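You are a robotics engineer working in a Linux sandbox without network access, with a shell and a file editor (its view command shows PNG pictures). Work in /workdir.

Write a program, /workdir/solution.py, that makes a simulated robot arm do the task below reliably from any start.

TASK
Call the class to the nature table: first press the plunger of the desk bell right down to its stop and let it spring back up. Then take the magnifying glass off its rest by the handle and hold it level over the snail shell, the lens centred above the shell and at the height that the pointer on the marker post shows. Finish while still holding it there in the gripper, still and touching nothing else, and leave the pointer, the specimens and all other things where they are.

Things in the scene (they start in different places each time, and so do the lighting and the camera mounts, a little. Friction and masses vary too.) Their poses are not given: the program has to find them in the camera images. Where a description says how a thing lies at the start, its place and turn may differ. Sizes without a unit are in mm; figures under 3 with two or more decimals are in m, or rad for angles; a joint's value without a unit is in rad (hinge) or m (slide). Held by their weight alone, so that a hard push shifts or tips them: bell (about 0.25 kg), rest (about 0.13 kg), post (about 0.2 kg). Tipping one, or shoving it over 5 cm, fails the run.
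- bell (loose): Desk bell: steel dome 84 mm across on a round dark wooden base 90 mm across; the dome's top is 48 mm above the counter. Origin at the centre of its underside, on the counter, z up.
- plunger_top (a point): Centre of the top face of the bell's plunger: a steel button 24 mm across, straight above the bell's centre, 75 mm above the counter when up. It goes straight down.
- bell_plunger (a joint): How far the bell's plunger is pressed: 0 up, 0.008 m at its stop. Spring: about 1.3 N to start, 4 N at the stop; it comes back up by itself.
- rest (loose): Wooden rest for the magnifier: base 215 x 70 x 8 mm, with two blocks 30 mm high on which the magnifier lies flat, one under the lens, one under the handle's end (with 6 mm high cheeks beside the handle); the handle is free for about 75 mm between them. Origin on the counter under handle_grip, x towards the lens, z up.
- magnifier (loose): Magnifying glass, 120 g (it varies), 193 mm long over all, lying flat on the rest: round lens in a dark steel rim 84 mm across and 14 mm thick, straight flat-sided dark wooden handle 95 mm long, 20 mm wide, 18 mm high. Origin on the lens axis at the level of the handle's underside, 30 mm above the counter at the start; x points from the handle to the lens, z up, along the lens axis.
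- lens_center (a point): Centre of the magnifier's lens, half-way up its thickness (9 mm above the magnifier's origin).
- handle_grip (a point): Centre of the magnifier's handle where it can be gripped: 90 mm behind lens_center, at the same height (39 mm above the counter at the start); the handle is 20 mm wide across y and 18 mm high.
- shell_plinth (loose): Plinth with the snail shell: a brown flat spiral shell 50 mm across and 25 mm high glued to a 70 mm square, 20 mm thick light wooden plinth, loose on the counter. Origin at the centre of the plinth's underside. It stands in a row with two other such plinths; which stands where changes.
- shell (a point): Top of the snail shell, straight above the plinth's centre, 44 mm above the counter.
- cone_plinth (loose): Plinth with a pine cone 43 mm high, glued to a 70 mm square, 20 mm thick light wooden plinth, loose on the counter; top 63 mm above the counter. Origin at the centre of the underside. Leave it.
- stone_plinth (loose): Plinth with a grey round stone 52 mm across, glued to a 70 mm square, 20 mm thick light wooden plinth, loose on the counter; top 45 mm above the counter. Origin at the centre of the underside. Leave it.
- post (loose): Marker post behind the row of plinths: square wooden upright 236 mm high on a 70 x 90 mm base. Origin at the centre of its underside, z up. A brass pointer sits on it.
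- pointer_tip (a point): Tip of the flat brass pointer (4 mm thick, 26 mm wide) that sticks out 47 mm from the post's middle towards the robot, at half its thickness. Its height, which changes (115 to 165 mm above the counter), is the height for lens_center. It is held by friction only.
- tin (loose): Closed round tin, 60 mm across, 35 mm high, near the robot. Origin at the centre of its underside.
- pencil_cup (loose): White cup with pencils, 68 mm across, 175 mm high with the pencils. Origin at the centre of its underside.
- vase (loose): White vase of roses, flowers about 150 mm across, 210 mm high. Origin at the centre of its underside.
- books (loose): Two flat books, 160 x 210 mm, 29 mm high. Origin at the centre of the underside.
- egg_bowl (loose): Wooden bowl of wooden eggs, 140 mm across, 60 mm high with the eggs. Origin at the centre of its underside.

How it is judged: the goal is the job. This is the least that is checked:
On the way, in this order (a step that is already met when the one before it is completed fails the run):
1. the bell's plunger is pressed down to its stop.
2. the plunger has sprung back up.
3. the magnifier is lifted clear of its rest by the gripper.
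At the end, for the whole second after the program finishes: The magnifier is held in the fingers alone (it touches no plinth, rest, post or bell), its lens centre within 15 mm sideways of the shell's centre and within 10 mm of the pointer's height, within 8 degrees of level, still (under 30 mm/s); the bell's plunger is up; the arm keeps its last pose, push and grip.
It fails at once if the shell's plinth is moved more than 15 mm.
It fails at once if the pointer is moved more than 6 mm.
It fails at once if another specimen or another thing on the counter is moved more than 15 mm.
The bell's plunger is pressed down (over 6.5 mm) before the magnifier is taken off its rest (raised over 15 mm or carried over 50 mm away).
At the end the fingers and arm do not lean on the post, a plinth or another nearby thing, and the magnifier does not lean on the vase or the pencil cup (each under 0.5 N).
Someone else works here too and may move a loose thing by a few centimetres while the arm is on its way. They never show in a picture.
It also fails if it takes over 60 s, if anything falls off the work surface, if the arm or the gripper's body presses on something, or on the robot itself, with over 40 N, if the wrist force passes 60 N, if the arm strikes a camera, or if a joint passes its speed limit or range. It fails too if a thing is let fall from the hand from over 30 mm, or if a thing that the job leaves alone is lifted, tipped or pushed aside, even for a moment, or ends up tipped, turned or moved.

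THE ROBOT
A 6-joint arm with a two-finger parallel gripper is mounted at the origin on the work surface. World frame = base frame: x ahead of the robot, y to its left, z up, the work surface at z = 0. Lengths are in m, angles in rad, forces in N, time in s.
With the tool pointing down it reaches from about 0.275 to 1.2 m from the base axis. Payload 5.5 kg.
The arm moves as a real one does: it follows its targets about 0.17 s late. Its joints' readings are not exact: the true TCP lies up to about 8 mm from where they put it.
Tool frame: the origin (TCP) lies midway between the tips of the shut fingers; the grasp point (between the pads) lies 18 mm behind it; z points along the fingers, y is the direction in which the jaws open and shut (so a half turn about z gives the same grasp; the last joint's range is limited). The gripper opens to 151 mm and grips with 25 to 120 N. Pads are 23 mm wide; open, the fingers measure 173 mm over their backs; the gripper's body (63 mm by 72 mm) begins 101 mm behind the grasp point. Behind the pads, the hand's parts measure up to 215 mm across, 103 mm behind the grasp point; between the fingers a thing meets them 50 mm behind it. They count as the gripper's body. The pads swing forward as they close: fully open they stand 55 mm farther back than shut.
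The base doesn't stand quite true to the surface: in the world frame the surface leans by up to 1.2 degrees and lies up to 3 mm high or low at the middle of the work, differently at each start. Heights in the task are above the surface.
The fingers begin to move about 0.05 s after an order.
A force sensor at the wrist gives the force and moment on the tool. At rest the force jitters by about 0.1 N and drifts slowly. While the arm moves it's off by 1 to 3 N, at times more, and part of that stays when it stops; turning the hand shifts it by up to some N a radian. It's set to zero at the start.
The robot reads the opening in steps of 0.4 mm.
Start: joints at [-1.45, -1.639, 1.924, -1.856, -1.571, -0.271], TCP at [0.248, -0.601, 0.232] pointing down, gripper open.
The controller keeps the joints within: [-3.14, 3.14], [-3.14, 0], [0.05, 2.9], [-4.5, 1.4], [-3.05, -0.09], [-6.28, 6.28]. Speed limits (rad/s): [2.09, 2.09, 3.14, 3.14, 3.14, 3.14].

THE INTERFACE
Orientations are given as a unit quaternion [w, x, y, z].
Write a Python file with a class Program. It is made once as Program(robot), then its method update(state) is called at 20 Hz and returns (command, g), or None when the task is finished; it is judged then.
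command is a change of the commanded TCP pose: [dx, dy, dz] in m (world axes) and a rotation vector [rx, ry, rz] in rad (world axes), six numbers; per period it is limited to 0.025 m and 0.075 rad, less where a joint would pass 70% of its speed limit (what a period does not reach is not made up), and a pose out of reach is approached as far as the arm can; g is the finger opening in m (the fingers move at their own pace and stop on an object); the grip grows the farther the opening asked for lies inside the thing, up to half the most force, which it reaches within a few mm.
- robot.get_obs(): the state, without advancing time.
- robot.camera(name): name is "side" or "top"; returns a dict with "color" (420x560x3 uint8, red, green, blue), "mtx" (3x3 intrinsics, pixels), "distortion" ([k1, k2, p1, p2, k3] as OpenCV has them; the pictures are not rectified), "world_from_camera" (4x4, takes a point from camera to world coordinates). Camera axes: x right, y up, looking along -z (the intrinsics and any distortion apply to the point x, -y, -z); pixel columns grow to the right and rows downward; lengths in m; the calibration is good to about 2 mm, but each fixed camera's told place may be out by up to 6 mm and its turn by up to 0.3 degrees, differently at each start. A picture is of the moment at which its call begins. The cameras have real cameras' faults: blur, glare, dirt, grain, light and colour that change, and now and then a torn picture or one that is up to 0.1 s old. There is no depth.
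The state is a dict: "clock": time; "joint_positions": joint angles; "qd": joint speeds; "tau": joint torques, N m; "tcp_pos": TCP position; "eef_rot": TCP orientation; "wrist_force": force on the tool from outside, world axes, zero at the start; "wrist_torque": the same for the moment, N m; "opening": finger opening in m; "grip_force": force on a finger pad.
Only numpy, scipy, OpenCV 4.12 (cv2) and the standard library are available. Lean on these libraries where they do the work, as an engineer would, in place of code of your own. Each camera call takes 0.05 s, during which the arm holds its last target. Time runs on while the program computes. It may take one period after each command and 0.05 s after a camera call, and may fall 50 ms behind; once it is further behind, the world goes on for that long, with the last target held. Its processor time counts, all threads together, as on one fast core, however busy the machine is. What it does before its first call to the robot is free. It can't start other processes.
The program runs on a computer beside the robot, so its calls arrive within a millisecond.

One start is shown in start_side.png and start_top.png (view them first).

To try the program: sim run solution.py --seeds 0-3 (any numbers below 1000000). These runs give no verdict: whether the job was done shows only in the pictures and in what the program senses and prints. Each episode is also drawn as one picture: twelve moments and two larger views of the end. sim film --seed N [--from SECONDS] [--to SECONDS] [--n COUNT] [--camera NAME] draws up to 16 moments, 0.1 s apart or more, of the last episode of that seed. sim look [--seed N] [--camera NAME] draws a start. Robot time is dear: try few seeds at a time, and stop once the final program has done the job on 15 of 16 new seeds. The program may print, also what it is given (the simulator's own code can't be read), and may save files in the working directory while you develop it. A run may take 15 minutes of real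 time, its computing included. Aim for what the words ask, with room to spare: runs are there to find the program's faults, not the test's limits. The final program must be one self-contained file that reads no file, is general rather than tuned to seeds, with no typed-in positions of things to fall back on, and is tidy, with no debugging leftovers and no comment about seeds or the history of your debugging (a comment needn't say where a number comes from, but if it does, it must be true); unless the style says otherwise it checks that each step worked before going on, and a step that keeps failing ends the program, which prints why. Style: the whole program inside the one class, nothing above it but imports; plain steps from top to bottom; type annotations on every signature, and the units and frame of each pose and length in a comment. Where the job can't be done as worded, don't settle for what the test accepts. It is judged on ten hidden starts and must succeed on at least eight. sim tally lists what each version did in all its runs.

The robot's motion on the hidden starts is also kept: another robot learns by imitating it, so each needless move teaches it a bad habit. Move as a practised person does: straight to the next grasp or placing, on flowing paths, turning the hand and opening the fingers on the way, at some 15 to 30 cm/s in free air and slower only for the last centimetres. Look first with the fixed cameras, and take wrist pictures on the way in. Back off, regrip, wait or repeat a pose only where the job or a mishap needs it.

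View /workdir/start_side.png

View /workdir/start_top.png

```bash
cd /workdir; ls -la; sim --help; nproc; python3 -V; python3 -c "import matplotlib" 
```

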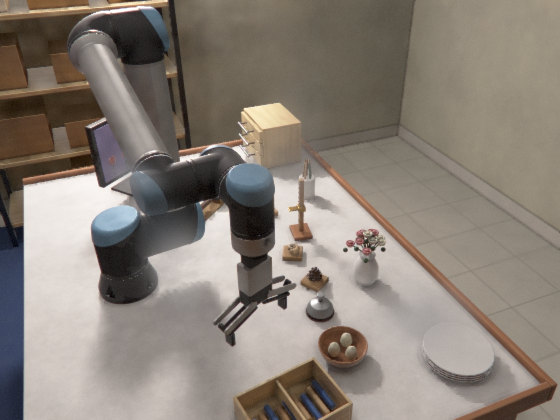

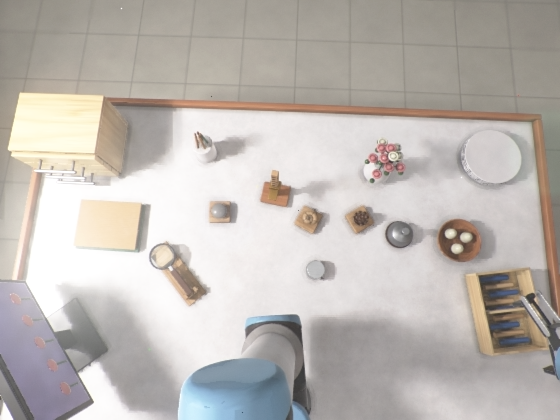

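```text
total 584
drwxr-xr-x  3 agent agent   4096 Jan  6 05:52 .
drwxr-xr-x 23 root  root    4096 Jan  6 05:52 ..
drwxr-xr-x  2 agent agent   4096 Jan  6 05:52 pics
-rw-r--r--  1 agent agent 327605 Jan  1  1970 start_side.png
-rw-r--r--  1 agent agent 256891 Jan  1  1970 start_top.png
usage: sim [-h] {run,look,film,tally} ...

positional arguments:
  {run,look,film,tally}

options:
  -h, --help            show this help message and exit
4
Python 3.13.15
Traceback (most recent call last):
  File "<string>", line 1, in <module>
    import matplotlib
ModuleNotFoundError: No module named 'matplotlib'
```

```bash
cd /workdir; for c in run look film tally; do sim $c --help; done; ls pics; sim tally; python3 -c "
import cv2
for n in ['top','side']:
    im=cv2.imread(f'start_{n}.png'); print(im.shape)
"
```

```text
usage: sim run [-h] [--seeds SEEDS] [--film] program

positional arguments:
  program

options:
  -h, --help     show this help message and exit
  --seeds SEEDS
  --film
usage: sim look [-h] [--seed SEED] [--camera CAMERA]

options:
  -h, --help       show this help message and exit
  --seed SEED
  --camera CAMERA
usage: sim film [-h] [--seed SEED] [--from START] [--to STOP] [--n N]
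                [--camera CAMERA]

options:
  -h, --help       show this help message and exit
  --seed SEED
  --from START
  --to STOP
  --n N
  --camera CAMERA
usage: sim tally [-h] [program]

positional arguments:
  program

options:
  -h, --help  show this help message and exit
no runs yet
(420, 560, 3)
(420, 560, 3)
```

```bash
cd /workdir; mkdir -p data; cat > cap.py <<'E'
import numpy as np, pickle, os, time
class Program:
    def __init__(s, robot):
        s.r=robot
    def update(s, st):
        d={'st':st,'top':[s.r.camera('top') for _ in range(5)],'side':[s.r.camera('side') for _ in range(5)]}
        n=len([f for f in os.listdir('data') if f.startswith('cap')])
        pickle.dump(d,open(f'data/cap{n}_{os.getpid()}.pkl','wb'))
        np.set_printoptions(precision=4,suppress=True)
        print(n,os.getpid(),st)
        for c in ['top','side']:
            print({k:v for k,v in d[c][0].items() if k!='color'})
        return None
E
time sim run cap.py --seeds 0-1; ls data pics; for s in 2 3; do sim look --seed $s; done
```

```text
seed 0: ran (1.8 s)
  peaks (forces smoothed over 0.04 s; joint_speed as a share of its limit): {'wrist_N': 0.03, 'joint_speed': 0.0}
  printed:
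    0 899 {'clock': 0.0, 'joint_positions': array([-1.45  , -1.6387,  1.9242, -1.8563, -1.5708, -0.271 ]), 'qd': array([ 0.0003,  0.0001, -0.0004, -0.0005,  0.0004,  0.0001]), 'tau': array([ -0.3531, -39.6458, -47.2073,  -4.5977,  -0.0147,   0.0243]), 'tcp_pos': array([ 0.2482, -0.6008,  0.232 ]), 'eef_rot': array([ 0.    ,  0.8312, -0.5559, -0.    ]), 'wrist_force': array([0., 0., 0.]), 'wrist_torque': array([-0.    , -0.0004,  0.0002]), 'grip_force': 0.0, 'opening': 0.15090199999999998}
    {'mtx': array([[379.8462,   0.    , 276.07  ],
           [  0.    , 379.3737, 211.2325],
           [  0.    ,   0.    ,   1.    ]]), 'distortion': array([-0.0552,  0.0623, -0.0002,  0.0015, -0.0211]), 'world_from_camera': array([[-0.0257,  0.9783, -0.2055,  0.3332],
           [-0.9996, -0.0279, -0.0077,  0.0046],
           [-0.0133,  0.2052,  0.9786,  1.2373],
           [ 0.    ,  0.    ,  0.    ,  1.    ]])}
    {'mtx': array([[526.225 ,   0.    , 286.4125],
           [  0.    , 526.225 , 212.475 ],
           [  0.    ,   0.    ,   1.    ]]), 'distortion': array([0.0317, 0.    , 0.    , 0.    , 0.    ]), 'world_from_camera': array([[ 0.9276,  0.194 , -0.3194, -0.033 ],
           [-0.3737,  0.4875, -0.7891, -1.4697],
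           [ 0.0026,  0.8513,  0.5246,  1.1061],
           [ 0.    ,  0.    ,  0.    ,  1.    ]])}
seed 1: ran (1.8 s)
  peaks (forces smoothed over 0.04 s; joint_speed as a share of its limit): {'wrist_N': 0.04, 'joint_speed': 0.0}
  printed:
    1 900 {'clock': 0.0, 'joint_positions': array([-1.45  , -1.6387,  1.9242, -1.8563, -1.5708, -0.271 ]), 'qd': array([ 0.0001,  0.0001,  0.    , -0.0005,  0.0015,  0.    ]), 'tau': array([  0.724 , -40.5627, -47.01  ,  -4.5561,   0.1074,   0.0564]), 'tcp_pos': array([ 0.2482, -0.6008,  0.232 ]), 'eef_rot': array([ 0.    ,  0.8312, -0.5559,  0.    ]), 'wrist_force': array([0., 0., 0.]), 'wrist_torque': array([0.0048, 0.0032, 0.0018]), 'grip_force': 0.0, 'opening': 0.15090199999999998}
    {'mtx': array([[379.8462,   0.    , 276.07  ],
           [  0.    , 379.3737, 211.2325],
           [  0.    ,   0.    ,   1.    ]]), 'distortion': array([-0.0552,  0.0623, -0.0002,  0.0015, -0.0211]), 'world_from_camera': array([[-0.0404,  0.9795, -0.1974,  0.3361],
           [-0.9992, -0.0411,  0.0004,  0.0304],
           [-0.0077,  0.1973,  0.9803,  1.2595],
           [ 0.    ,  0.    ,  0.    ,  1.    ]])}
    {'mtx': array([[526.225 ,   0.    , 286.4125],
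           [  0.    , 526.225 , 212.475 ],
           [  0.    ,   0.    ,   1.    ]]), 'distortion': array([0.0317, 0.    , 0.    , 0.    , 0.    ]), 'world_from_camera': array([[ 0.919 ,  0.2445, -0.3094, -0.0149],
           [-0.3924,  0.4907, -0.7779, -1.4417],
           [-0.0384,  0.8363,  0.5469,  1.1454],
           [ 0.    ,  0.    ,  0.    ,  1.    ]])}
2 run
data:
cap0_899.pkl
cap1_900.pkl

pics:
picture: /workdir/pics/look_1.png
picture: /workdir/pics/look_2.png

real	0m10.848s
user	0m0.037s
sys	0m0.009s
```

```bash
cd /workdir; ls -R run pics; file pics/*; cat > v.py <<'E'
import pickle,cv2,numpy as np,glob
for i,f in enumerate(sorted(glob.glob('data/cap*'))):
    d=pickle.load(open(f,'rb'))
    t=np.median([x['color'] for x in d['top']],0).astype(np.uint8)[:,:,::-1]
    s=np.median([x['color'] for x in d['side']],0).astype(np.uint8)[:,:,::-1]
    cv2.imwrite(f'pics/t{i}.png',cv2.resize(t[110:330,110:500],None,fx=4,fy=4,interpolation=cv2.INTER_CUBIC))
    cv2.imwrite(f'pics/s{i}.png',cv2.resize(s[130:380,170:420],None,fx=4,fy=4,interpolation=cv2.INTER_CUBIC))
E
python3 v.py
```

View /workdir/pics/look_1.png

View /workdir/pics/t0.png

View /workdir/pics/s0.png

View /workdir/pics/t1.png

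View /workdir/pics/s1.png

```text
pics:
look_1.png
look_2.png
ls: cannot access 'run': No such file or directory
bash: file: command not found
```

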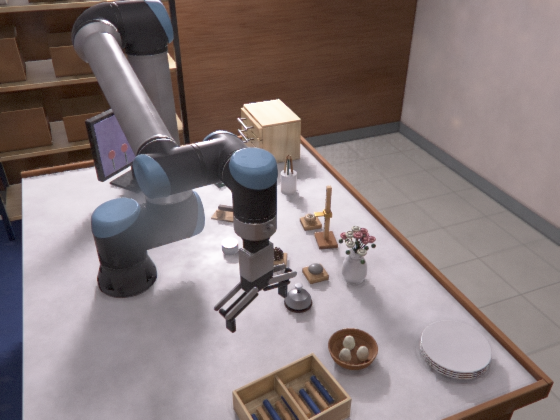

